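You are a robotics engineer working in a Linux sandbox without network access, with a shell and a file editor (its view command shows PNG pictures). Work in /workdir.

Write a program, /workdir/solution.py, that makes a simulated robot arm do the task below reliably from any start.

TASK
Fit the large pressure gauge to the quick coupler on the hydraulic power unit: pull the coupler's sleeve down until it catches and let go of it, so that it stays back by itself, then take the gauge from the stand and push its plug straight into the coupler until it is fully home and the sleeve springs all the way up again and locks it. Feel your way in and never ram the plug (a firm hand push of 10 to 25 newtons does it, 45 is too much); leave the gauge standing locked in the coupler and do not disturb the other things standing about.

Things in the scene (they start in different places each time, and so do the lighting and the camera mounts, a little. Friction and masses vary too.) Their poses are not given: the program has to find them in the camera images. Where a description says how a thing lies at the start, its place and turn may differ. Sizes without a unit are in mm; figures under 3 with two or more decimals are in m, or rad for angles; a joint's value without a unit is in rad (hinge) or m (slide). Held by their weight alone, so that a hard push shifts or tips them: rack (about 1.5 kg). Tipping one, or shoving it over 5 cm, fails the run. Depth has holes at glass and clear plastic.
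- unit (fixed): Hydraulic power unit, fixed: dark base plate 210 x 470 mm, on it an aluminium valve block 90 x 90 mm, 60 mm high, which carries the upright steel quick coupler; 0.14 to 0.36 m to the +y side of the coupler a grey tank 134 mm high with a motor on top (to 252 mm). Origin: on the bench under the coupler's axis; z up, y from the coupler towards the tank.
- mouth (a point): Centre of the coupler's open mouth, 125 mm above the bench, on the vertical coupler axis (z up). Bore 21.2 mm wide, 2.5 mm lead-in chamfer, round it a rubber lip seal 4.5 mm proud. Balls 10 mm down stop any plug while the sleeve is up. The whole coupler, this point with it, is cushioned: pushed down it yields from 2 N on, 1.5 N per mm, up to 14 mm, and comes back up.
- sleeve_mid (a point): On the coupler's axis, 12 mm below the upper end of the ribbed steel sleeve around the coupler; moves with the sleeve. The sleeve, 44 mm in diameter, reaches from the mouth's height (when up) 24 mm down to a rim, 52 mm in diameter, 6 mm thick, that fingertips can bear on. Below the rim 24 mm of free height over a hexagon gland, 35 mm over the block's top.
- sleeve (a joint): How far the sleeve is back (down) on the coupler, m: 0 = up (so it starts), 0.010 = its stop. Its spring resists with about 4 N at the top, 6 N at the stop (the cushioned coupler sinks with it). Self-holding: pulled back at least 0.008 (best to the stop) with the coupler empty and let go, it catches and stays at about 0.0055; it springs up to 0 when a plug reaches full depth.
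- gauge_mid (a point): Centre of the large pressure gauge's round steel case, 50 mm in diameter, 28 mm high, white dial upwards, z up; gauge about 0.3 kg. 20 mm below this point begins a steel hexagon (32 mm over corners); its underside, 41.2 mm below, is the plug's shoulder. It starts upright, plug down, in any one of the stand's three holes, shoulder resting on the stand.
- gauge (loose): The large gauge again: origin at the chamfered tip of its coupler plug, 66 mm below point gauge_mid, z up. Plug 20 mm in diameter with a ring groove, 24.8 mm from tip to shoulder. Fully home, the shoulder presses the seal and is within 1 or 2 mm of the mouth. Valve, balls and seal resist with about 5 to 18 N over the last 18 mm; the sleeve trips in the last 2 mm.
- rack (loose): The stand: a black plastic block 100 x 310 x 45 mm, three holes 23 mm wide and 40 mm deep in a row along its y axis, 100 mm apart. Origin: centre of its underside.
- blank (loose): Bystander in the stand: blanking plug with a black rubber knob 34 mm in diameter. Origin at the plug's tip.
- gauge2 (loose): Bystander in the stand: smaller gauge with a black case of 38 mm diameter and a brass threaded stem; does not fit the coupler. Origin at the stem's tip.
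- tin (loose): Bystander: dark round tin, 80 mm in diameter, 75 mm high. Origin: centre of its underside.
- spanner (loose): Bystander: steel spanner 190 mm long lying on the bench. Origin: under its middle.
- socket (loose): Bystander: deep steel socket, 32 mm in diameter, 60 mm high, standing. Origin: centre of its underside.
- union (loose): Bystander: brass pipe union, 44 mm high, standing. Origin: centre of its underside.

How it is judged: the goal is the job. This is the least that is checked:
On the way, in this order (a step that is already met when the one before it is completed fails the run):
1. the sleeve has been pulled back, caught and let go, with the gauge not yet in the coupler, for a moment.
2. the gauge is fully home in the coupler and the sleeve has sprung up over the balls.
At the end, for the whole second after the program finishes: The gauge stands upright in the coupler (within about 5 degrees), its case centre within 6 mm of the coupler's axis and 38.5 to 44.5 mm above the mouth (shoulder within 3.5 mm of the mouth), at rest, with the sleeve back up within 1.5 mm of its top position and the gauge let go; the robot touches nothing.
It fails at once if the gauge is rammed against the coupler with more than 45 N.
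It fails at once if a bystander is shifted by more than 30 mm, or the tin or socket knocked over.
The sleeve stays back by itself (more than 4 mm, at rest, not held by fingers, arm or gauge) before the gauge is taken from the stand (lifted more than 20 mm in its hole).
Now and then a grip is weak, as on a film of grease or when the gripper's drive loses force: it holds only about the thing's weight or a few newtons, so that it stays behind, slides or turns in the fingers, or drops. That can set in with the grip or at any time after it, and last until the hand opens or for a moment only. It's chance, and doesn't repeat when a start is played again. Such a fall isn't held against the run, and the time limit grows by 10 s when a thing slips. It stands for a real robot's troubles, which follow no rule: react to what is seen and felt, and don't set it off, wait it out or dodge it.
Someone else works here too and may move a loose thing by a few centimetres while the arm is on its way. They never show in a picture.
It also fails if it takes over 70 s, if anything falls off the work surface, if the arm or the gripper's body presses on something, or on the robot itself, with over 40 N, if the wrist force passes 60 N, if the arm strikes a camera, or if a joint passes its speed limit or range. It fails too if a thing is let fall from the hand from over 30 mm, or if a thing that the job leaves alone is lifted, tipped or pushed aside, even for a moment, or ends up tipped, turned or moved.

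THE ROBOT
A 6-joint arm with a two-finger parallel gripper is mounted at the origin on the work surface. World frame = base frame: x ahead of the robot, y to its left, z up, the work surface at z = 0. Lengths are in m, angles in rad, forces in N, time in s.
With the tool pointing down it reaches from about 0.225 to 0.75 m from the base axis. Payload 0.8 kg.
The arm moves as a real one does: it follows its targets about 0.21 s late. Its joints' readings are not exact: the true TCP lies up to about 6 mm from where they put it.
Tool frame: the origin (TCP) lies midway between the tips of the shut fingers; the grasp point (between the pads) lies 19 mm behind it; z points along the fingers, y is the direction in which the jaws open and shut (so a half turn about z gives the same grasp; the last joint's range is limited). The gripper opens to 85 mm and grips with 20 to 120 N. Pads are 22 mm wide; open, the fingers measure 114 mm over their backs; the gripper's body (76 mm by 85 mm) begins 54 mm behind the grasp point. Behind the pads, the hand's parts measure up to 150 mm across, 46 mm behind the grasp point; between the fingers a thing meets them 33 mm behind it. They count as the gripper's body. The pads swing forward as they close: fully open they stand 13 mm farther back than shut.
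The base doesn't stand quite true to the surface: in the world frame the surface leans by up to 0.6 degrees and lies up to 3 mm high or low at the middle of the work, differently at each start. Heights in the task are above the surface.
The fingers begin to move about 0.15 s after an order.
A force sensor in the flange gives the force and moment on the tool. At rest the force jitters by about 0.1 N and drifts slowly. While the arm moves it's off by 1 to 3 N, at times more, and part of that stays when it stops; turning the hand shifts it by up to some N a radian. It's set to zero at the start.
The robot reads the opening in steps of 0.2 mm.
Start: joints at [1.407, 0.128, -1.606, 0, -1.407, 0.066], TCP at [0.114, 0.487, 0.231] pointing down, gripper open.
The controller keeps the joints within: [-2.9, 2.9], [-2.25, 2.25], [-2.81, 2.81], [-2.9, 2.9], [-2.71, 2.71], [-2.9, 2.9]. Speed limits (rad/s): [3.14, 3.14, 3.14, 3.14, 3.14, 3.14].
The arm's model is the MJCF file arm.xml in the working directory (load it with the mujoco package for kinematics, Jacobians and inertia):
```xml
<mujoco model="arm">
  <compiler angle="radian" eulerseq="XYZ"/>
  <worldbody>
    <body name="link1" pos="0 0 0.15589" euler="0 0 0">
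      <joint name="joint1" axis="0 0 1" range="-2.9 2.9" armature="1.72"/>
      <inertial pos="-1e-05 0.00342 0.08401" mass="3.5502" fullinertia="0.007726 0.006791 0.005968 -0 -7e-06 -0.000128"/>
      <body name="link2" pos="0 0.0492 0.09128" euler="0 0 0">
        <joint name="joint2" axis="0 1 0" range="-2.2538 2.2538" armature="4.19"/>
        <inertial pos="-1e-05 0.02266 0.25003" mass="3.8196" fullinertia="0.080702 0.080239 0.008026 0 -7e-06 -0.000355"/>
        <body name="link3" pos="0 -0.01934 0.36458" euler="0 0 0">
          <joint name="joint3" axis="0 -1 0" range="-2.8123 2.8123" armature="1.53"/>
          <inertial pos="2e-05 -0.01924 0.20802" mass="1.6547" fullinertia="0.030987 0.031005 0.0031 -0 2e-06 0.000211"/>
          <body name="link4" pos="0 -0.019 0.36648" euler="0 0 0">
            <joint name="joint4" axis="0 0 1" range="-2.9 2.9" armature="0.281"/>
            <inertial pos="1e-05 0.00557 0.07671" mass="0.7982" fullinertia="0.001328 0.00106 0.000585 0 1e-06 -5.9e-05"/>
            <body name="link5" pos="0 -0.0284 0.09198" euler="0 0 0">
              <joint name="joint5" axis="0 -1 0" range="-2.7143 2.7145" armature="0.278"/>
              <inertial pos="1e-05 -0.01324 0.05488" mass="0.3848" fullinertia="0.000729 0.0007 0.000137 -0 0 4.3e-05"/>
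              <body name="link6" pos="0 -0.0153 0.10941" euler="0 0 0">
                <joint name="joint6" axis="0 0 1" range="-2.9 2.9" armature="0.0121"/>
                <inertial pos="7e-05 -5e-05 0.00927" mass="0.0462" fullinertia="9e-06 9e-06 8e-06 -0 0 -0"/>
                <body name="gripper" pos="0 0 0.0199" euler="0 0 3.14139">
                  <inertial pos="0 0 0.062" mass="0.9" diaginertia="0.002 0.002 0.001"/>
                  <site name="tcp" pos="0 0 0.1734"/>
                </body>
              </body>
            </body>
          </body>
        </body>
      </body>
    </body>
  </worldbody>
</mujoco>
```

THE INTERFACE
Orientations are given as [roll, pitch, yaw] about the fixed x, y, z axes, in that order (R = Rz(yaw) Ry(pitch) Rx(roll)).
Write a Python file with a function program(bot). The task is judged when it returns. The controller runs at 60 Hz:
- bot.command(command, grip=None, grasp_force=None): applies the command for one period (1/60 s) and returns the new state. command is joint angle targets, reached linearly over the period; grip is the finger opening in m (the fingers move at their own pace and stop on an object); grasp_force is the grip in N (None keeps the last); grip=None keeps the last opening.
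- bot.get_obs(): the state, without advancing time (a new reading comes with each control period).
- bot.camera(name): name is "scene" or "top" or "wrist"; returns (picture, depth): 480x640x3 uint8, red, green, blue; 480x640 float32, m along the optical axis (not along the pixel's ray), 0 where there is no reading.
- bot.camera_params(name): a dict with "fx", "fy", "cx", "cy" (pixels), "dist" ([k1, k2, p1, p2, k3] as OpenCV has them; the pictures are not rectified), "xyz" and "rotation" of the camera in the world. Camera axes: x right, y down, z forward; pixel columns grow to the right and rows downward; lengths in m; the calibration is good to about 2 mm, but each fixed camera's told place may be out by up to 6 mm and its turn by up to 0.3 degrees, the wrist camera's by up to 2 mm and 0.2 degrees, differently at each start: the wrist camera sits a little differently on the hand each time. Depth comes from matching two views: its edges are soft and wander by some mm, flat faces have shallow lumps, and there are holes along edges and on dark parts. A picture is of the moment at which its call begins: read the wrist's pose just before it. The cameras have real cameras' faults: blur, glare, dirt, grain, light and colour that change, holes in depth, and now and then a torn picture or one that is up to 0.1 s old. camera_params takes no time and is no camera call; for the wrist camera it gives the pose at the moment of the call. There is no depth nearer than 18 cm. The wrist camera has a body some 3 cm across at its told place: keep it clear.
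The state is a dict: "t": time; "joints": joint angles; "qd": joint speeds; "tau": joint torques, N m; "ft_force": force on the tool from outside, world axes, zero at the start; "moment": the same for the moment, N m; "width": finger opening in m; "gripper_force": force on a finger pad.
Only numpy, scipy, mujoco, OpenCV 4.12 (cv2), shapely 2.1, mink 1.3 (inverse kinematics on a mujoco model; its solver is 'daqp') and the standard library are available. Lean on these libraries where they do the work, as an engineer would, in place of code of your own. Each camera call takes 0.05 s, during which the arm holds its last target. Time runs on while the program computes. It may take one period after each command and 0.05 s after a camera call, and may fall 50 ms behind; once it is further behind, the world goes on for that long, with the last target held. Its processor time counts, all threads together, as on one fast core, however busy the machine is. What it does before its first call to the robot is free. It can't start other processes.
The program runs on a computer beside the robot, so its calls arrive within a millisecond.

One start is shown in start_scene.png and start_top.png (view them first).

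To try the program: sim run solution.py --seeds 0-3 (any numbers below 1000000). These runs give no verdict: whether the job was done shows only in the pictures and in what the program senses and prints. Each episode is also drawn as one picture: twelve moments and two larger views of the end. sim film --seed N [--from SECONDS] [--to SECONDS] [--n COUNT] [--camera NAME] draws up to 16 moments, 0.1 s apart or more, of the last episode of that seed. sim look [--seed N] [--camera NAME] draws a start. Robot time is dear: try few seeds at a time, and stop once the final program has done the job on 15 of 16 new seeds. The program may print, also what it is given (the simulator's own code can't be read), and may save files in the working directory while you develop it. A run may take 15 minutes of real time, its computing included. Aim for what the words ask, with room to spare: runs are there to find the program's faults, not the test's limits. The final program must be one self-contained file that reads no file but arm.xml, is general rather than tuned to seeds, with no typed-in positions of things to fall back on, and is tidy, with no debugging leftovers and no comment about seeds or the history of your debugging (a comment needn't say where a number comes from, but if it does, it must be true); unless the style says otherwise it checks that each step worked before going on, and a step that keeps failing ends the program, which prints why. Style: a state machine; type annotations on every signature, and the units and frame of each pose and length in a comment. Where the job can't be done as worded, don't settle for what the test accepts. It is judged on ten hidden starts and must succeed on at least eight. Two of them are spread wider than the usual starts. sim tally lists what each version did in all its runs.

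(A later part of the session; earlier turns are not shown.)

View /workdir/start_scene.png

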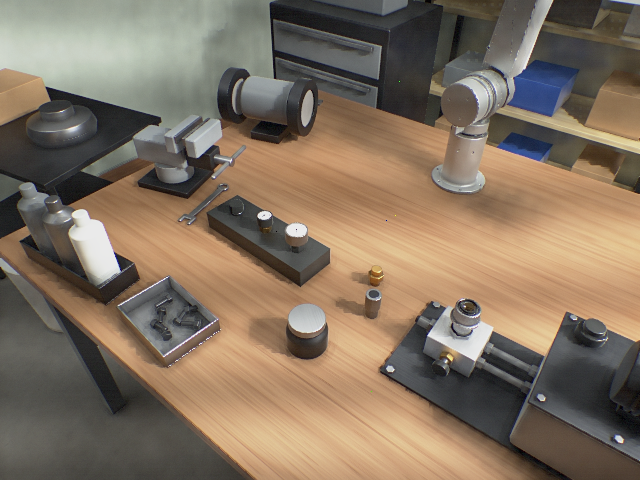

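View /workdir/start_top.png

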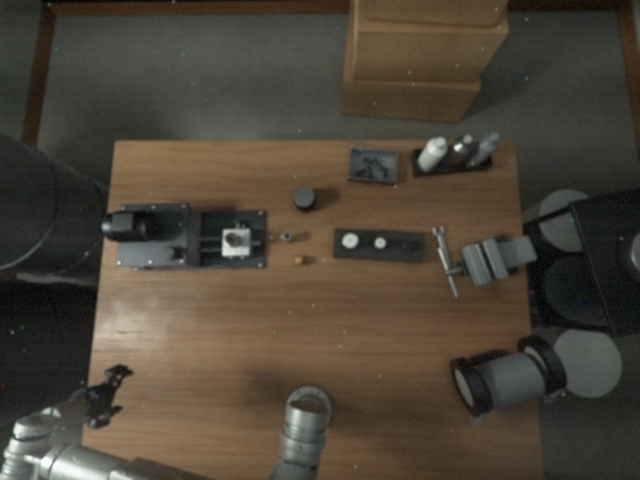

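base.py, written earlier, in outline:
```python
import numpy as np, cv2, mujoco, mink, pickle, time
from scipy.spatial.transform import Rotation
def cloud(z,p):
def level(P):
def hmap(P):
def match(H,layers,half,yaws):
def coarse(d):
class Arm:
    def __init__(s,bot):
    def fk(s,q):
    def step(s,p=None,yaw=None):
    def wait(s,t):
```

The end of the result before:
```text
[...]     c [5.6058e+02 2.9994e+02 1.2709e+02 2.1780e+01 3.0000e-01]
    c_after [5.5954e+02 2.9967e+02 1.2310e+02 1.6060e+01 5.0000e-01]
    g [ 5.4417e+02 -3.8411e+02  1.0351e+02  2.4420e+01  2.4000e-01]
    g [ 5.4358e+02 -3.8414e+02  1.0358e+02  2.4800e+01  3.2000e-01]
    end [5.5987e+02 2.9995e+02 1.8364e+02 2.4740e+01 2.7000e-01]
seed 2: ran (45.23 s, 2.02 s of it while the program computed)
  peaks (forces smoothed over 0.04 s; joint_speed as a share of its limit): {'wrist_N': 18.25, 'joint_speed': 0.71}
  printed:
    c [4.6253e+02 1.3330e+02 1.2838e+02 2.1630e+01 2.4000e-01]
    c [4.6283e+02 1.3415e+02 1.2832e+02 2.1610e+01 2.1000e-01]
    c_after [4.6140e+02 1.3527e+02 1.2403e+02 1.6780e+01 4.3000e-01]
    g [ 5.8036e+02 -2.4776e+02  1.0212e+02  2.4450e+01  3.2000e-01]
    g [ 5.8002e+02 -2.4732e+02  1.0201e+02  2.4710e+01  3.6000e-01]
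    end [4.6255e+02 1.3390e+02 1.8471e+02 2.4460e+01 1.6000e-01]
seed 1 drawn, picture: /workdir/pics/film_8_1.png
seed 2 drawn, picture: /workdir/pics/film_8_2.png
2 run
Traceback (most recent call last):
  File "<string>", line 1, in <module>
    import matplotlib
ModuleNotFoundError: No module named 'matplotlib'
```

```bash
cd /workdir; cat > v3.py <<'E'
from base import *
import glob
np.set_printoptions(precision=1,suppress=True,linewidth=200)
rows=[]
for f in sorted(glob.glob('data/x_*')):
    d=pickle.load(open(f,'rb'));print(f)
    for i,l in enumerate(d['log']):
        if l[0]!='look' and i%(12 if l[0] in('pull','insert','grip','tug') else 24)==0:
            l1=np.array(l[1:]);print('%-7s%5.1f'%(l[0],l[1]),(l1[1:4]-d['c'])*1e3,(l1[4:7]-d['c'])*1e3,l1[7:10],l1[10:13]*10,'%.1f %.1f'%(l1[13]*1e3,l1[14]))
    a=[];b=[]
    for i in (2,5,7,8,9,10):
        tag,(c,z),p,_,_=d['shots'][i];P=cloud(z,p)
        h=cv2.applyColorMap(np.clip((np.nan_to_num(P[...,2])-.095)/.045*255,0,255).astype('u1'),cv2.COLORMAP_TURBO);h[z==0]=0
        a.append(c[:,140:560,::-1] if i not in(2,10) else h[:,140:560])
    rows.append(np.hstack(a))
cv2.imwrite('a.png',np.vstack(rows))
E
python v3.py
```

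View /workdir/a.png

View /workdir/pics/film_8_1.png

```text
data/x_0.46_0.13.pkl
         1.8 [-348.8  353.2  103. ] [-348.8  353.2  102.9] [-0.1 -0.  -0.1] [0.1 0.1 0. ] 85.3 0.0
         2.2 [-348.8  353.2  191.6] [-348.7  353.7  151.2] [-0.2  1.1  0.2] [-0.1 -0.1 -0.1] 84.9 0.0
         2.6 [-338.8  343.   191.6] [-347.   351.2  190.1] [-0.3  0.4 -0.2] [ 0.1  0.2 -0.1] 84.9 0.0
         3.0 [-284.6  287.9  191.6] [-315.8  319.5  191.7] [ 0.1 -0.2  0.3] [0.2 0.3 0.2] 84.9 0.0
         3.4 [-189.8  191.6  191.6] [-238.2  242.7  192. ] [-0.5  0.1  1. ] [0.1 0.1 0.1] 84.9 0.0
         3.8 [-89.   89.1 191.6] [-137.2  139.8  191.8] [-0.8  0.8  0.3] [-0.2 -0.1  0.2] 84.9 0.0
         4.2 [-20.7  19.7 191.6] [-51.4  50.5 191.8] [-0.1  1.5  0.6] [-0.3 -0.3  0. ] 84.9 0.0
         4.6 [ -0.4  -1.  191.6] [ -8.    5.3 191.6] [ 0.2  0.9 -0. ] [-0.4 -0.3  0.1] 84.9 0.0
down     9.7 [ 0.  0. 10.] [ 1.7 10.1 28. ] [-2.5 -0.3 -0.8] [-0.4 -0.2 -0.3] 62.0 0.0
down    10.1 [ 0.   0.  -9.3] [0.5 0.6 4.1] [-3.5  0.5  0.6] [-0.1 -0.3 -0.1] 62.0 0.0
down    10.5 [  0.   0. -20.] [ -0.1  -0.  -17.8] [-3.9  0.5 -0.2] [-0.1 -0.2 -0.2] 62.0 0.0
grip    10.9 [  0.   0. -20.] [  0.1   0.  -19.8] [-3.8  0.3  0.2] [-0.  -0.4 -0.2] 62.0 0.0
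grip    11.1 [  0.   0. -20.] [ -0.4  -0.1 -20. ] [-16.8  -3.3   6.2] [-5.1 19.  -0.3] 43.9 15.4
grip    11.3 [  0.   0. -20.] [ -0.5  -0.2 -20.1] [-6.5  0.7  3.5] [-0.4  5.1 -0.6] 43.9 25.6
grip    11.5 [  0.   0. -20.] [ -0.5  -0.2 -20.1] [-6.9  0.3  3.3] [-0.6  6.2 -0.5] 43.9 25.6
grip    11.7 [  0.   0. -20.] [ -0.5  -0.2 -20.2] [-7.5 -0.1  3.3] [-1.   7.  -0.6] 43.9 25.6
pull    11.9 [ -0.1   0.  -20.9] [ -0.5  -0.2 -20.3] [-7.6 -0.1  3.5] [-1.1  7.6 -0.6] 43.9 25.6
pull    12.1 [ -0.2   0.  -23. ] [ -0.4  -0.1 -21.1] [-8.3 -0.1  4.4] [-1.5  9.1 -0.6] 43.9 25.7
pull    12.3 [ -0.4   0.  -25. ] [ -0.4  -0.1 -22.9] [-8.3  0.1  4.4] [-0.8  9.1 -0.7] 43.9 25.7
pull    12.5 [ -0.6   0.  -26.9] [ -0.4  -0.1 -24.9] [-8.1  0.2  4.6] [-0.3  8.9 -0.6] 43.9 25.7
pull    12.7 [ -0.8   0.  -28.9] [ -0.4  -0.1 -26.8] [-8.1  0.9  4.8] [ 0.5  8.3 -0.4] 43.9 25.6
pull    12.9 [ -1.    0.  -30.7] [ -0.4  -0.1 -28.6] [-7.4  1.3  5.9] [ 0.4  7.4 -0.3] 43.9 25.7
pull    13.1 [ -1.1   0.  -32.3] [ -0.4  -0.1 -30.1] [-6.9  0.8  6.1] [-0.1  7.5 -0.4] 43.9 25.7
pull    13.3 [ -1.2   0.  -33.7] [ -0.3  -0.  -31.6] [-6.8  1.   6.6] [-0.1  7.2 -0.4] 43.9 25.7
pull    13.5 [ -1.3   0.  -35.1] [ -0.3  -0.  -32.9] [-7.1  0.4  7.8] [-0.5  7.3 -0.2] 43.9 25.8
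pull    13.7 [ -1.5   0.  -36.1] [ -0.3   0.  -34. ] [-7.   0.6  9. ] [-0.9  8.1 -0.4] 43.9 25.9
pull    13.9 [ -1.6   0.  -36.9] [ -0.3   0.  -34.8] [-7.   0.4 10. ] [-1.3  8.5 -0.3] 43.9 26.0
pull    14.1 [ -1.7   0.  -37.4] [ -0.3   0.  -35.3] [-7.2  0.2 10.8] [-1.7  8.7 -0.2] 43.9 26.1
pull    14.3 [ -1.8   0.  -37.8] [ -0.3   0.  -35.7] [-6.9  0.1 11.3] [-2.   8.8 -0.3] 43.9 26.1
pull    14.5 [ -1.9   0.  -38. ] [ -0.3   0.  -36. ] [-7.   0.2 11.8] [-2.1  8.9 -0.2] 43.9 26.1
pull    14.7 [ -2.    0.  -38.2] [ -0.3   0.  -36.2] [-6.6  0.1 12. ] [-2.2  8.7 -0.3] 43.9 26.1
pull    14.9 [ -2.1   0.  -38.3] [ -0.3   0.  -36.3] [-6.6  0.2 11.9] [-2.1  8.5 -0.2] 43.9 26.1
pull    15.1 [ -2.2   0.  -38.4] [ -0.3   0.  -36.4] [-6.6  0.2 12.4] [-2.1  8.2 -0.3] 43.9 26.1
pull    15.3 [ -2.3   0.  -38.4] [ -0.3   0.  -36.5] [-6.5  0.3 12.7] [-2.2  7.8 -0.3] 43.9 26.1
ease    15.7 [ -2.4   0.  -34.4] [ -0.3   0.  -35.7] [-3.7  0.9 11.2] [-1.1  3.9 -0.4] 43.9 26.0
ease    16.1 [ -2.4   0.  -31.8] [ -0.4  -0.  -32.9] [-2.5  1.1  7.2] [-1.1  0.6 -0.4] 43.9 25.6
ease    16.5 [ -2.4   0.  -30.7] [ -0.4  -0.  -31.4] [-1.5  0.9  5.5] [-0.7 -0.6 -0.3] 43.9 25.5
open    16.9 [ -2.4   0.  -30.7] [ -1.8  -0.3 -31.3] [-3.5  0.2 -0. ] [-0.2 -0.4 -0.2] 69.9 0.0
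open    17.3 [ -2.2   0.  -26.7] [ -2.3  -0.  -30.7] [-3.6  0.3 -0.4] [-0.  -0.5 -0.2] 69.9 0.0
ggrip   24.3 [ 117.  -381.3  -65.3] [ 117.1 -381.4  -65.1] [-3.1  1.6  0.6] [-0.2 -0.2 -0.1] 84.9 0.0
ggrip   24.7 [ 117.  -381.3  -65.3] [ 117.3 -381.5  -64.8] [-4.4  2.1  5.6] [ 0.9  1.9 -0. ] 48.4 82.6
ggrip   25.1 [ 117.  -381.3  -65.3] [ 117.3 -381.5  -64.8] [-3.8  2.   5.9] [ 0.9  1.3 -0. ] 48.4 82.6
lift    25.5 [ 117.  -381.3  -64.4] [ 117.3 -381.5  -64.8] [-4.1  1.8  6. ] [ 0.9  1.2 -0.1] 48.4 82.6
lift    25.9 [ 117.  -381.3  -27.8] [ 115.7 -380.8  -47.4] [-3.4  1.3 -4. ] [-0.5 -0.5 -0.1] 48.4 83.5
lift    26.3 [ 117.  -381.3  -26.3] [ 116.7 -381.2  -27.5] [-3.8  1.7 -3.8] [-0.5 -0.4 -0. ] 48.4 83.5
lift    26.8 [ 117.  -381.3   40.2] [ 116.  -380.9  -13.9] [-3.2  1.2 -4.4] [-0.3 -0.3 -0. ] 48.4 83.4
carry   27.2 [ 116.4 -379.3   81.6] [ 118.1 -381.7   75.6] [-3.2  1.7 -3. ] [-0.4 -0.6 -0.1] 48.4 83.5
carry   27.6 [ 100.1 -326.1   81.6] [ 110.2 -360.5   81.1] [-3.3 -0.  -4.3] [-0.9 -0.7 -0.1] 48.4 83.5
carry   28.0 [  61.3 -199.7   81.6] [  82.6 -266.2   82. ] [-2.2  0.6 -3.5] [-0.4 -0.4 -0.1] 48.4 83.5
carry   28.4 [ 20.8 -67.8  81.6] [  41.  -129.1   82.2] [-3.1  1.5 -2.1] [ 0.2 -0.3 -0.2] 48.4 83.5
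carry   28.8 [ 1.3 -4.2 81.6] [  8.8 -28.2  81.9] [-2.8  1.5 -3. ] [ 0.7  0.  -0.2] 48.4 83.5
carry   29.2 [ 0.   0.  69.6] [ 0.5 -1.5 81.1] [-3.5  0.  -2.5] [-0.1 -0.3 -0.2] 48.4 83.5
carry   29.6 [ 0.  0. 53.] [-0.4 -0.4 55.2] [-3.6  0.7 -3.3] [ 0.  -0.4 -0.3] 48.4 83.5
insert  30.0 [ 0.  0. 52.] [ 0.1  0.  53.2] [-3.9  0.4 -2.9] [-0.1 -0.4 -0.1] 48.4 83.5
insert  30.2 [ 0.   0.  49.6] [ 0.   0.  51.8] [-3.9  0.8 -2.8] [ 0.  -0.5 -0.2] 48.4 83.5
insert  30.4 [ 0.   0.  47.2] [-0.   0.  49.5] [-3.7  0.6 -2.9] [-0.1 -0.3 -0.1] 48.4 83.5
insert  30.6 [ 0.   0.  44.8] [-0.   0.  47.2] [-4.2  0.5 -3. ] [-0.2 -0.3 -0.3] 48.4 83.5
insert  30.8 [ 0.   0.  42.4] [-0.   0.  44.8] [-3.8  0.5 -3.1] [-0.1 -0.6 -0.4] 48.4 83.5
insert  31.0 [ 0.  0. 40.] [-0.   0.  42.4] [-3.7  0.4 -3. ] [-0.2 -0.3 -0.1] 48.4 83.5
insert  31.2 [ 0.   0.  37.6] [-0.  0. 40.] [-3.4  0.4 -3.1] [-0.1 -0.3 -0.2] 48.4 83.5
insert  31.4 [ 0.   0.  35.2] [-0.  -0.  37.8] [-4.1  0.3 -0.5] [-0.9  1.3 -0.2] 48.4 83.6
insert  31.6 [ 0.   0.  32.8] [-0.2 -0.1 35.4] [-5.3  0.1  0. ] [-1.5  3.8 -0.1] 48.4 83.8
insert  31.8 [-0.   0.  30.4] [-0.1 -0.1 33.1] [-5.9 -0.3  1.6] [-2.1  5.7 -0.3] 48.4 83.9
insert  32.0 [-0.1  0.  28. ] [-0.2 -0.1 30.4] [-6.9  0.5  1.3] [-1.3  6.2 -0.1] 48.4 83.9
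insert  32.2 [-0.2  0.  25.6] [-0.2 -0.1 28.3] [-7.6 -0.6  4. ] [-2.8  8.8 -0.2] 48.4 84.1
insert  32.4 [-0.3  0.  23.2] [-0.3 -0.1 25.4] [-7.9 -0.8  1.3] [-3.   7.3  0. ] 48.4 84.0
insert  32.6 [-0.4 -0.  20.8] [-0.4 -0.1 23.1] [-7.7 -1.4  2.9] [-3.4  8.  -0. ] 48.4 84.0
insert  32.8 [-0.6 -0.  18.4] [-0.4 -0.1 20.9] [-7.7 -1.2  2.9] [-4.   8.1 -0.1] 48.4 84.0
insert  33.0 [-0.7 -0.  16. ] [-0.4 -0.  18.4] [-6.9 -1.1  2.9] [-3.9  6.6 -0.2] 48.4 84.0
insert  33.2 [-0.8 -0.  13.6] [-0.4 -0.  16.2] [-6.6 -1.5  3.7] [-3.3  5.  -0.1] 48.4 84.2
insert  33.4 [-0.8 -0.  11.2] [-0.3  0.  14.2] [-6.6 -1.2  6. ] [-3.7  6.  -0.1] 48.4 84.2
insert  33.6 [-1.  -0.   8.8] [-0.3  0.  12.2] [-8.1 -1.3  9.1] [-4.   8.1 -0.1] 48.4 84.3
insert  33.8 [-1.1 -0.1  7. ] [-0.3  0.  10.4] [-8.5 -1.7 11.4] [-4.2  9.8 -0.2] 48.4 84.4
insert  34.0 [-1.3 -0.1  5.6] [-0.3  0.1  9. ] [-8.4 -1.7 12.9] [-4.5 10.4 -0.2] 48.4 84.6
insert  34.2 [-1.5 -0.2  4.6] [-0.3  0.1  7.9] [-8.5 -2.  14. ] [-4.4 10.8 -0. ] 48.4 84.7
insert  34.4 [-1.7 -0.2  3.8] [-0.3  0.1  7.1] [-8.2 -1.6 15.2] [-4.5 10.8 -0.2] 48.4 84.8
insert  34.6 [-1.9 -0.2  3.1] [-0.3  0.1  6.5] [-8.7 -1.2 15.5] [-4.4 10.6 -0.1] 48.4 84.9
insert  34.8 [-2.1 -0.3  2.6] [-0.3  0.1  6. ] [-8.7 -1.7 16. ] [-4.4 10.4 -0.1] 48.4 84.9
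insert  35.0 [-2.3 -0.3  2.2] [-0.3  0.1  5.6] [-8.6 -1.7 16.2] [-4.3  9.9 -0.1] 48.4 85.0
insert  35.2 [-2.5 -0.3  1.8] [-0.3  0.1  5.3] [-8.  -1.7 16.6] [-4.   9.4 -0.1] 48.4 85.0
insert  35.4 [-2.6 -0.4  1.6] [-0.3  0.1  5. ] [-8.  -1.6 17. ] [-4.1  8.9 -0.1] 48.4 85.0
insert  35.6 [-2.7 -0.4  1.5] [-0.3  0.1  4.8] [-7.6 -1.5 17.5] [-3.9  8.4 -0.2] 48.4 85.1
insert  35.8 [-2.9 -0.4  1.4] [-0.3  0.1  4.6] [-7.1 -1.2 17.8] [-3.9  8.  -0.2] 48.4 85.1
insert  36.0 [-2.9 -0.5  1.3] [-0.3  0.1  4.5] [-6.6 -1.4 17.9] [-3.6  7.5 -0.1] 48.4 85.1
insert  36.2 [-3.  -0.5  1.3] [-0.4  0.1  4.4] [-6.7 -1.4 17.8] [-3.5  7.3 -0.2] 48.4 85.1
insert  36.4 [-3.1 -0.5  1.3] [-0.4  0.1  4.4] [-6.6 -1.4 18.1] [-3.6  7.  -0.2] 48.4 85.2
insert  36.6 [-3.2 -0.5  1.4] [-0.4  0.1  4.3] [-6.5 -1.4 18. ] [-3.3  6.3 -0.3] 48.4 85.2
insert  36.8 [-3.3 -0.5  1.4] [-0.4  0.1  4.4] [-6.2 -1.3 17.9] [-3.5  6.3 -0.1] 48.4 85.2
ease    37.3 [-3.3 -0.5  4.8] [-0.4  0.1  5.1] [-4.9 -0.7 17. ] [-2.9  3.8 -0.2] 48.4 85.2
ease    37.7 [-3.3 -0.5  9.6] [-0.5  0.   8.8] [-3.3 -0.6 12.7] [-2.1 -0.5 -0.1] 48.4 85.0
ease    38.1 [-3.3 -0.5 14.4] [-0.6 -0.  12.7] [-1.1 -0.5  7.1] [-1.5 -5.  -0.1] 48.4 84.5
ease    38.5 [-3.  -0.5 17.9] [-0.7 -0.1 16.4] [2.4 0.6 1.2] [  0.2 -12.6  -0.2] 48.4 84.1
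ease    38.9 [-2.4 -0.5 19.5] [-0.7 -0.1 18.2] [ 2.3  0.8 -0.6] [ -0.  -13.   -0.2] 48.4 83.8
ease    39.3 [-1.8 -0.5 20.1] [-0.7 -0.1 19. ] [ 2.4  0.5 -4.5] [ -0.4 -13.2  -0.4] 48.4 83.5
tug     39.7 [-1.3 -0.5 20.7] [-0.7 -0.  19. ] [ 1.4 -0.  -4.7] [ -1.1 -11.3  -0.4] 48.4 83.5
tug     39.9 [-1.  -0.5 21.4] [-0.7 -0.  19.1] [ 2.5  0.4 -8.4] [ -0.7 -13.5  -0.5] 48.4 83.4
tug     40.1 [-0.7 -0.5 21.3] [-0.7 -0.  19.1] [ 2.1  0.4 -9.7] [ -0.4 -13.6  -0.5] 48.4 83.7
tug     40.3 [-0.5 -0.5 21.3] [-0.6 -0.1 19.1] [ 1.8  0.2 -9.3] [ -0.2 -12.2  -0.4] 48.4 83.7
tug     40.5 [-0.2 -0.5 21.3] [-0.6 -0.1 19.1] [ 1.1  0.3 -9.9] [ -0.  -11.9  -0.4] 48.4 83.8
tug     40.7 [-0.  -0.5 19.7] [-0.6 -0.1 19.1] [ 0.9  0.8 -9.4] [  0.3 -11.1  -0.4] 48.4 83.8
tug     40.9 [ 0.1 -0.5 18.3] [-0.5 -0.1 19.1] [-1.   1.2 -7.2] [ 1.3 -6.8 -0.3] 48.4 83.8
tug     41.1 [ 0.2 -0.5 17.9] [-0.4 -0.2 18.9] [-3.1  1.8 -2.4] [ 2.1 -2.1 -0.3] 48.4 84.3
open    41.3 [ 0.2 -0.5 17.9] [-0.2 -0.2 18.6] [-3.7  0.5 -0. ] [-0.  -0.5 -0.2] 52.0 0.0
open    41.7 [ 0.2 -0.5 17.9] [ 0.6 -0.5 18.4] [-3.7  0.9 -0.3] [-0.1 -0.4 -0.3] 84.9 0.0
open    42.1 [ 0.2 -0.5 23.1] [ 0.3 -0.7 18. ] [-3.7  0.5 -0.4] [-0.1 -0.3 -0.2] 84.9 0.0
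open    42.5 [ 0.2 -0.5 85.9] [ 0.3 -0.6 51.7] [-3.9  0.2 -1. ] [-0.1 -0.4 -0.3] 84.9 0.0
data/x_0.56_0.30.pkl
         1.8 [-445.1  187.2  103.6] [-445.1  187.2  103.6] [ 0.  -0.  -0.1] [-0.1  0.2 -0.1] 85.3 0.0
         2.2 [-445.1  187.2  192.8] [-445.   187.4  151.2] [ 1.1  1.3 -0.5] [0.1 0.1 0.1] 84.9 0.0
         2.6 [-430.6  181.1  192.9] [-442.3  185.8  190.7] [-0.3  1.1 -0.3] [-0.   0.1  0. ] 84.9 0.0
         3.0 [-354.   148.6  192.9] [-398.1  168.   193.2] [-1.2  0.7 -0.5] [0.2 0.3 0. ] 84.9 0.0
         3.4 [-225.3   94.   192.9] [-292.1  123.4  193.4] [ 0.3 -0.4 -0.7] [ 0.1  0.2 -0. ] 84.9 0.0
         3.8 [-97.9  39.9 192.9] [-159.    67.2  193.7] [2.5 3.4 0.4] [ 0.1 -0.2 -0.2] 84.9 0.0
         4.2 [-24.2   8.6 192.9] [-55.2  22.  193.4] [ 1.8  2.5 -0.1] [ 0.1 -0.6 -0.4] 84.9 0.0
down     9.6 [0.  0.  7.7] [-0.8  3.  15.4] [-8.3  5.9  0.3] [-0.1  0.5 -1. ] 62.0 0.0
down    10.0 [  0.    0.  -17.1] [ 0.1  0.4 -4.7] [-7.6  5.8  0.1] [ 0.1  0.5 -1. ] 62.0 0.0
down    10.4 [  0.   0. -20.] [  0.    0.  -19.2] [-7.9  5.6  0.3] [ 0.2  0.2 -1. ] 62.0 0.0
grip    10.6 [  0.   0. -20.] [  0.1   0.  -19.7] [-7.8  5.4  0.5] [ 0.1  0.3 -1.1] 62.0 0.0
grip    10.8 [  0.   0. -20.] [  0.    0.  -19.9] [-8.1  5.5  0.4] [ 0.1  0.3 -1.1] 53.8 0.0
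grip    11.0 [  0.   0. -20.] [ -0.5  -0.3 -20.1] [-10.7   4.    3. ] [-1.9  5.8 -1.1] 43.9 26.0
grip    11.2 [  0.   0. -20.] [ -0.5  -0.3 -20.1] [-11.4   3.8   3.1] [-2.8  7.4 -0.7] 43.9 26.0
grip    11.4 [  0.   0. -20.] [ -0.5  -0.3 -20.2] [-12.1   3.5   3.5] [-3.3  8.5 -0.9] 43.9 26.0
pull    11.6 [ -0.   -0.  -20.2] [ -0.5  -0.3 -20.3] [-12.3   3.5   3.5] [-3.8  8.8 -0.9] 43.9 26.0
pull    11.8 [ -0.2  -0.  -22.3] [ -0.5  -0.3 -20.6] [-12.6   3.2   3.8] [-3.9  9.5 -1. ] 43.9 26.0
pull    12.0 [ -0.4  -0.1 -24.3] [ -0.5  -0.3 -22.1] [-12.    2.9   3.8] [-3.5  9.4 -0.9] 43.9 26.1
pull    12.2 [ -0.6  -0.1 -26.4] [ -0.5  -0.3 -24.2] [-12.6   3.9   4.3] [-3.4  9.5 -0.9] 43.9 26.1
pull    12.4 [ -0.8  -0.1 -28.2] [ -0.5  -0.3 -26.2] [-12.6   3.5   4.9] [-3.   9.7 -0.9] 43.9 26.1
pull    12.6 [ -0.9  -0.1 -30. ] [ -0.5  -0.3 -28.1] [-12.5   4.5   5.7] [-2.5  9.3 -0.9] 43.9 26.1
pull    12.8 [ -1.1  -0.1 -31.5] [ -0.5  -0.3 -29.4] [-12.6   4.6   6.6] [-2.3  9.9 -0.7] 43.9 26.2
pull    13.0 [ -1.3  -0.1 -32.9] [ -0.5  -0.2 -30.8] [-12.1   4.3   6.8] [-2.   9.6 -0.6] 43.9 26.2
pull    13.2 [ -1.5  -0.1 -34.2] [ -0.5  -0.2 -32.1] [-12.    4.2   7.2] [-2.8  8.9 -0.7] 43.9 26.2
pull    13.4 [ -1.6  -0.1 -35.4] [ -0.5  -0.2 -33.1] [-11.6   4.1   8.2] [-3.1  9.1 -0.6] 43.9 26.3
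pull    13.6 [ -1.7  -0.1 -36.3] [ -0.5  -0.2 -34. ] [-11.7   4.    9.3] [-3.9  9.6 -0.6] 43.9 26.4
pull    13.8 [ -1.9  -0.2 -37. ] [ -0.5  -0.2 -34.6] [-11.6   4.    9.9] [-4.   9.9 -0.5] 43.9 26.5
pull    14.0 [ -2.   -0.2 -37.6] [ -0.5  -0.2 -35.1] [-11.7   4.   10.6] [-4.2 10.2 -0.3] 43.9 26.6
pull    14.2 [ -2.1  -0.2 -38. ] [ -0.5  -0.2 -35.4] [-11.5   4.1  11.2] [-4.4 10.2 -0.5] 43.9 26.6
pull    14.4 [ -2.3  -0.2 -38.3] [ -0.5  -0.2 -35.7] [-11.6   4.   11.6] [-4.4 10.  -0.4] 43.9 26.7
pull    14.6 [ -2.4  -0.2 -38.5] [ -0.5  -0.2 -35.9] [-11.4   4.   11.7] [-4.5  9.6 -0.4] 43.9 26.7
pull    14.8 [ -2.5  -0.2 -38.7] [ -0.5  -0.2 -36.1] [-11.3   4.1  12. ] [-4.5  9.4 -0.5] 43.9 26.7
pull    15.0 [ -2.6  -0.2 -38.7] [ -0.5  -0.2 -36.3] [-10.9   3.9  12.3] [-4.5  9.  -0.3] 43.9 26.7
ease    15.2 [ -2.7  -0.2 -37.5] [ -0.5  -0.2 -36.4] [-10.7   3.9  12.4] [-4.4  8.9 -0.5] 43.9 26.7
ease    15.6 [ -2.8  -0.2 -33.6] [ -0.5  -0.2 -34.7] [-8.3  4.8  9.3] [-2.3  4.1 -0.4] 43.9 26.5
ease    16.0 [ -2.8  -0.2 -31.7] [ -0.5  -0.2 -32.6] [-7.   5.3  6.2] [-1.3  1.5 -0.6] 43.9 26.2
open    16.4 [ -2.8  -0.2 -30.9] [ -0.5  -0.2 -31.6] [-6.3  5.4  5.3] [-1.1  0.6 -0.4] 43.9 26.1
open    16.8 [ -2.8  -0.2 -30.9] [ -2.5  -0.3 -31.7] [-8.3  5.3 -0. ] [ 0.1  0.4 -1.1] 69.9 0.0
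open    17.2 [-1.2 -0.1  4.3] [ -3.7  -0.7 -28.6] [-8.3  5.9 -2.2] [ 0.3  0.4 -1.1] 69.9 0.0
ggrip   25.4 [ -17.1 -683.5  -62.5] [ -17.  -683.6  -62.2] [-7.4  7.2  0.7] [-0.1  0.5 -1.4] 84.9 0.0
ggrip   25.8 [ -17.1 -683.5  -62.5] [ -16.8 -683.8  -62. ] [-7.7  7.6  4.8] [ 1.1  1.2 -1.5] 48.6 83.0
ggrip   26.2 [ -17.1 -683.5  -62.5] [ -16.8 -683.8  -62. ] [-7.8  7.8  4.6] [ 1.   1.4 -1.5] 48.6 83.0
lift    26.6 [ -17.1 -683.5  -62. ] [ -16.8 -683.7  -62.1] [-7.4  7.5  5.8] [ 0.8  0.5 -1.3] 48.6 83.0
lift    27.1 [ -17.1 -683.5  -25.8] [ -18.5 -682.6  -47. ] [-8.1  7.8 -2.9] [ 0.2  0.4 -1.5] 48.4 83.0
lift    27.4 [ -17.1 -683.5  -23.5] [ -17.3 -683.3  -24.8] [-7.4  7.3 -4.1] [ 0.1  0.5 -1.5] 48.4 83.1
lift    27.9 [ -17.1 -683.5   39.3] [ -18.  -682.9  -13.3] [-7.6  6.8 -5.8] [ 0.2  0.3 -1.2] 48.4 83.1
carry   28.3 [ -17.1 -682.8   82.9] [ -16.  -684.2   76.7] [-7.1  6.7 -2.9] [ 0.3  0.2 -1.4] 48.4 83.1
carry   28.7 [ -16.5 -659.5   82.9] [ -17.4 -675.2   82.6] [-7.8  6.  -3.8] [ 0.   0.5 -1.5] 48.4 83.1
carry   29.1 [ -14.7 -587.    82.9] [ -15.5 -627.4   83. ] [-7.3  6.1 -4.2] [-0.3  0.4 -1.5] 48.4 83.1
carry   29.5 [ -11.7 -466.5   82.9] [ -12.4 -529.5   83.3] [-8.1  6.6 -4.8] [-0.1  0.4 -1.4] 48.4 83.1
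carry   29.9 [  -8.  -319.9   82.9] [  -8.6 -393.6   83.4] [-7.6  5.4 -3.7] [ 0.1  0.4 -1.1] 48.4 83.1
carry   30.3 [  -4.5 -177.9   82.9] [  -5.3 -247.    83.4] [-7.   6.7 -2.4] [ 0.4  0.3 -1.2] 48.4 83.1
carry   30.7 [ -1.8 -69.9  82.9] [  -2.8 -119.9   83.5] [-8.7  5.4 -3.3] [ 0.6  0.3 -1.2] 48.4 83.1
carry   31.1 [ -0.3 -12.7  82.9] [ -1.1 -36.7  83.3] [-7.2  5.7 -4. ] [ 0.7  0.4 -1.2] 48.4 83.1
carry   31.5 [-0.  -0.  82.9] [-0.  -4.2 82.9] [-8.6  5.1 -2.7] [ 0.3  0.4 -1.2] 48.4 83.1
carry   31.9 [ 0.   0.  53.5] [ 0.8  0.  72.3] [-7.9  5.1 -2.9] [ 0.2  0.2 -1.3] 48.4 83.1
carry   32.3 [ 0.  0. 53.] [ 0.1  0.  53.9] [-8.4  5.1 -2.7] [ 0.   0.4 -1.2] 48.4 83.1
insert  32.5 [ 0.   0.  52.4] [ 0.1  0.  53.2] [-8.6  5.4 -2.6] [ 0.2  0.4 -1.2] 48.4 83.1
insert  32.8 [ 0.  0. 50.] [ 0.1  0.  52.2] [-8.8  5.1 -2.2] [-0.   0.3 -1.2] 48.4 83.1
insert  33.0 [ 0.   0.  47.6] [ 0.  -0.  49.9] [-8.5  5.6 -2.1] [ 0.1  0.4 -1.1] 48.4 83.1
insert  33.1 [ 0.   0.  45.2] [ 0.  -0.  47.6] [-8.6  5.5 -2.6] [ 0.2  0.4 -1.2] 48.4 83.1
insert  33.4 [ 0.   0.  42.8] [ 0.  -0.  45.2] [-8.4  5.4 -2.8] [ 0.1  0.4 -1.2] 48.4 83.1
insert  33.5 [ 0.   0.  40.4] [ 0.  -0.  42.8] [-8.5  5.9 -2.8] [ 0.1  0.5 -1.3] 48.4 83.1
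insert  33.8 [ 0.  0. 38.] [ 0.  -0.  40.4] [-8.3  5.5 -3.1] [ 0.2  0.2 -1.2] 48.4 83.1
insert  34.0 [ 0.   0.  35.6] [ 0. -0. 38.] [-8.2  5.1 -2.8] [ 0.1  0.4 -1.1] 48.4 83.1
insert  34.1 [ 0.   0.  33.2] [ 0.1  0.  36. ] [-8.2  5.3 -0.3] [-0.1  0.7 -1.2] 48.4 83.1
insert  34.4 [ 0.   0.  30.8] [ 0.4  0.2 34. ] [-8.   4.7  1. ] [ 0.2  0.7 -1.2] 48.4 83.2
insert  34.5 [-0.   0.  28.4] [-0.1 -0.  30.8] [-8.9  5.7  1.1] [ 0.1  2.2 -1.1] 48.4 83.4
insert  34.8 [-0.  0. 26.] [-0.1  0.  28.9] [-10.    4.6   3.5] [-1.1  4.4 -1.1] 48.4 83.6
insert  35.0 [-0.   0.  23.6] [-0.   0.1 26.1] [-9.3  4.5  1.7] [-0.5  3.3 -1.2] 48.4 83.7
insert  35.1 [-0.   0.  21.2] [-0.1  0.  23.3] [-9.2  5.   1.5] [-0.3  3.1 -1.1] 48.4 83.7
insert  35.4 [-0.   0.  18.8] [-0.1  0.  21.1] [-9.5  4.9  1.5] [-0.8  3.6 -1.2] 48.4 83.6
insert  35.5 [-0.   0.  16.4] [-0.1  0.  18.7] [-9.6  4.4  1.5] [-0.8  3.1 -1.2] 48.4 83.5
insert  35.8 [-0. -0. 14.] [-0.1  0.  16.6] [-10.    4.    3.3] [-1.6  4.2 -1.1] 48.4 83.6
insert  36.0 [-0.  -0.  11.6] [-0.   0.  14.7] [-11.5   3.4   6.5] [-2.7  6.6 -1. ] 48.6 83.7
insert  36.1 [-0.2 -0.   9.2] [-0.   0.  12.8] [-12.2   3.3   8.2] [-3.5  8.5 -1.1] 48.6 84.0
insert  36.4 [-0.3 -0.1  7.1] [ 0.   0.  11.1] [-12.8   2.9  11. ] [-4.  10.1 -1. ] 48.6 84.2
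insert  36.5 [-0.5 -0.2  5.5] [0.  0.  9.7] [-13.4   2.8  12.3] [-4.3 11.2 -1.1] 48.6 84.5
insert  36.8 [-0.7 -0.2  4.4] [-0.   0.   8.5] [-13.4   2.5  14.2] [-4.4 11.7 -1. ] 48.6 84.6
insert  37.0 [-0.9 -0.3  3.4] [-0.   0.   7.7] [-13.4   2.3  15. ] [-4.5 11.8 -1.1] 48.6 84.7
insert  37.1 [-1.1 -0.4  2.8] [-0.  0.  7.] [-13.    2.8  15.7] [-4.  11.6 -1.1] 48.6 84.8
insert  37.4 [-1.3 -0.5  2.2] [-0.   0.   6.4] [-12.9   3.   16.2] [-3.8 11.2 -1. ] 48.6 84.8
insert  37.5 [-1.5 -0.5  1.8] [-0.1 -0.   5.9] [-12.8   3.3  16.8] [-3.4 11.  -1. ] 48.6 84.8
insert  37.8 [-1.7 -0.6  1.5] [-0.1 -0.   5.5] [-12.6   3.3  16.8] [-3.3 10.5 -1. ] 48.6 84.8
insert  38.0 [-1.8 -0.6  1.3] [-0.1 -0.   5.2] [-12.6   3.7  17.7] [-3.   9.9 -1. ] 48.6 84.8
insert  38.1 [-1.9 -0.6  1.1] [-0.1 -0.   4.9] [-12.   4.  18.] [-2.8  9.6 -1.1] 48.6 84.9
insert  38.4 [-2.1 -0.6  1.1] [-0.1 -0.   4.7] [-11.7   3.7  18.1] [-2.4  9.3 -0.7] 48.6 84.9
insert  38.5 [-2.2 -0.6  1. ] [-0.1 -0.   4.8] [-11.6   3.6  18. ] [-2.7  8.5 -1. ] 48.6 84.9
insert  38.8 [-2.3 -0.7  1. ] [-0.1 -0.   4.8] [-11.    3.6  18. ] [-2.5  8.3 -0.8] 48.6 84.9
insert  39.0 [-2.3 -0.7  0.9] [-0.1 -0.   4.8] [-11.1   3.7  18.1] [-2.4  7.9 -0.9] 48.6 84.9
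insert  39.1 [-2.4 -0.7  0.9] [-0.1 -0.   4.8] [-10.9   3.8  18.2] [-2.4  7.5 -1. ] 48.6 84.9
insert  39.4 [-2.5 -0.7  0.9] [-0.1 -0.   4.8] [-10.8   3.9  18.2] [-2.3  7.3 -1. ] 48.6 84.9
ease    39.6 [-2.5 -0.7  1.5] [-0.1 -0.   4.8] [-10.8   3.5  18.2] [-2.3  7.1 -1. ] 48.6 84.9
ease    40.0 [-2.6 -0.7  6.3] [-0.2 -0.   6.6] [-9.5  4.7 15. ] [-0.6  3.4 -1. ] 48.6 84.8
ease    40.4 [-2.6 -0.7 11.1] [-0.2 -0.1 10.3] [-7.7  5.3 11. ] [ 1.1 -0.5 -1.2] 48.6 84.4
ease    40.8 [-2.5 -0.7 15.8] [-0.3 -0.1 13.8] [-5.4  6.4  5.7] [ 2.6 -4.5 -1. ] 48.4 84.0
ease    41.2 [-2.1 -0.7 18.8] [-0.7 -0.3 16.9] [-3.4  7.6  1.8] [ 5.9 -8.8 -1. ] 48.4 83.5
ease    41.6 [-1.7 -0.6 20.5] [-0.7 -0.3 18.5] [-3.3  7.8 -0.6] [ 6.  -9.7 -1.2] 48.4 83.3
ease    42.0 [-1.3 -0.5 20.9] [-0.8 -0.3 19.1] [-3.1  7.6 -4.3] [  6.4 -10.7  -1.3] 48.4 83.1
tug     42.2 [-1.1 -0.5 21.5] [-0.7 -0.3 19.2] [-3.3  7.5 -4.9] [  5.9 -10.6  -1.1] 48.4 83.2
tug     42.4 [-0.9 -0.4 22.2] [-0.7 -0.3 19.2] [-3.2  7.4 -6.9] [  6.1 -11.4  -1.2] 48.4 83.5
tug     42.6 [-0.6 -0.4 22.5] [-0.8 -0.3 19.3] [-2.9  7.6 -8.6] [  6.2 -12.   -1.3] 48.4 83.7
tug     42.8 [-0.4 -0.4 22.5] [-0.7 -0.3 19.3] [-2.9  7.1 -8.9] [  5.9 -11.5  -1.4] 48.4 83.8
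tug     43.0 [-0.2 -0.4 22.4] [-0.7 -0.3 19.2] [-3.6  6.9 -8.6] [  5.2 -10.4  -1.4] 48.4 83.8
tug     43.2 [ 0.  -0.4 21.3] [-0.7 -0.2 19.3] [-3.7  6.9 -8.9] [  4.7 -10.2  -1.4] 48.4 83.9
tug     43.4 [ 0.2 -0.4 19.7] [-0.7 -0.2 19.3] [-4.8  6.7 -9.7] [ 4.5 -8.8 -1.4] 48.4 84.0
tug     43.6 [ 0.3 -0.4 18.2] [-0.6 -0.3 19.2] [-6.2  6.6 -7.6] [ 4.4 -5.1 -1.3] 48.4 84.1
open    44.0 [ 0.3 -0.4 18. ] [ 0.5 -0.1 19.2] [-8.6  5.1  0.3] [ 0.1  0.4 -1.1] 75.5 0.0
open    44.4 [ 0.3 -0.4 18. ] [ 0.6 -0.3 18.5] [-8.6  5.5  0.2] [ 0.1  0.5 -1.3] 84.9 0.0
open    44.8 [ 0.3 -0.4 44.1] [-0.5 -0.9 21.7] [-7.5  5.1 -0.5] [ 0.2  0.3 -1.1] 84.9 0.0
open    45.2 [  0.3  -0.4 107.7] [ 0.8 -0.1 80.9] [-8.1  6.5 -0.1] [ 0.4  0.4 -1.1] 84.9 0.0
```

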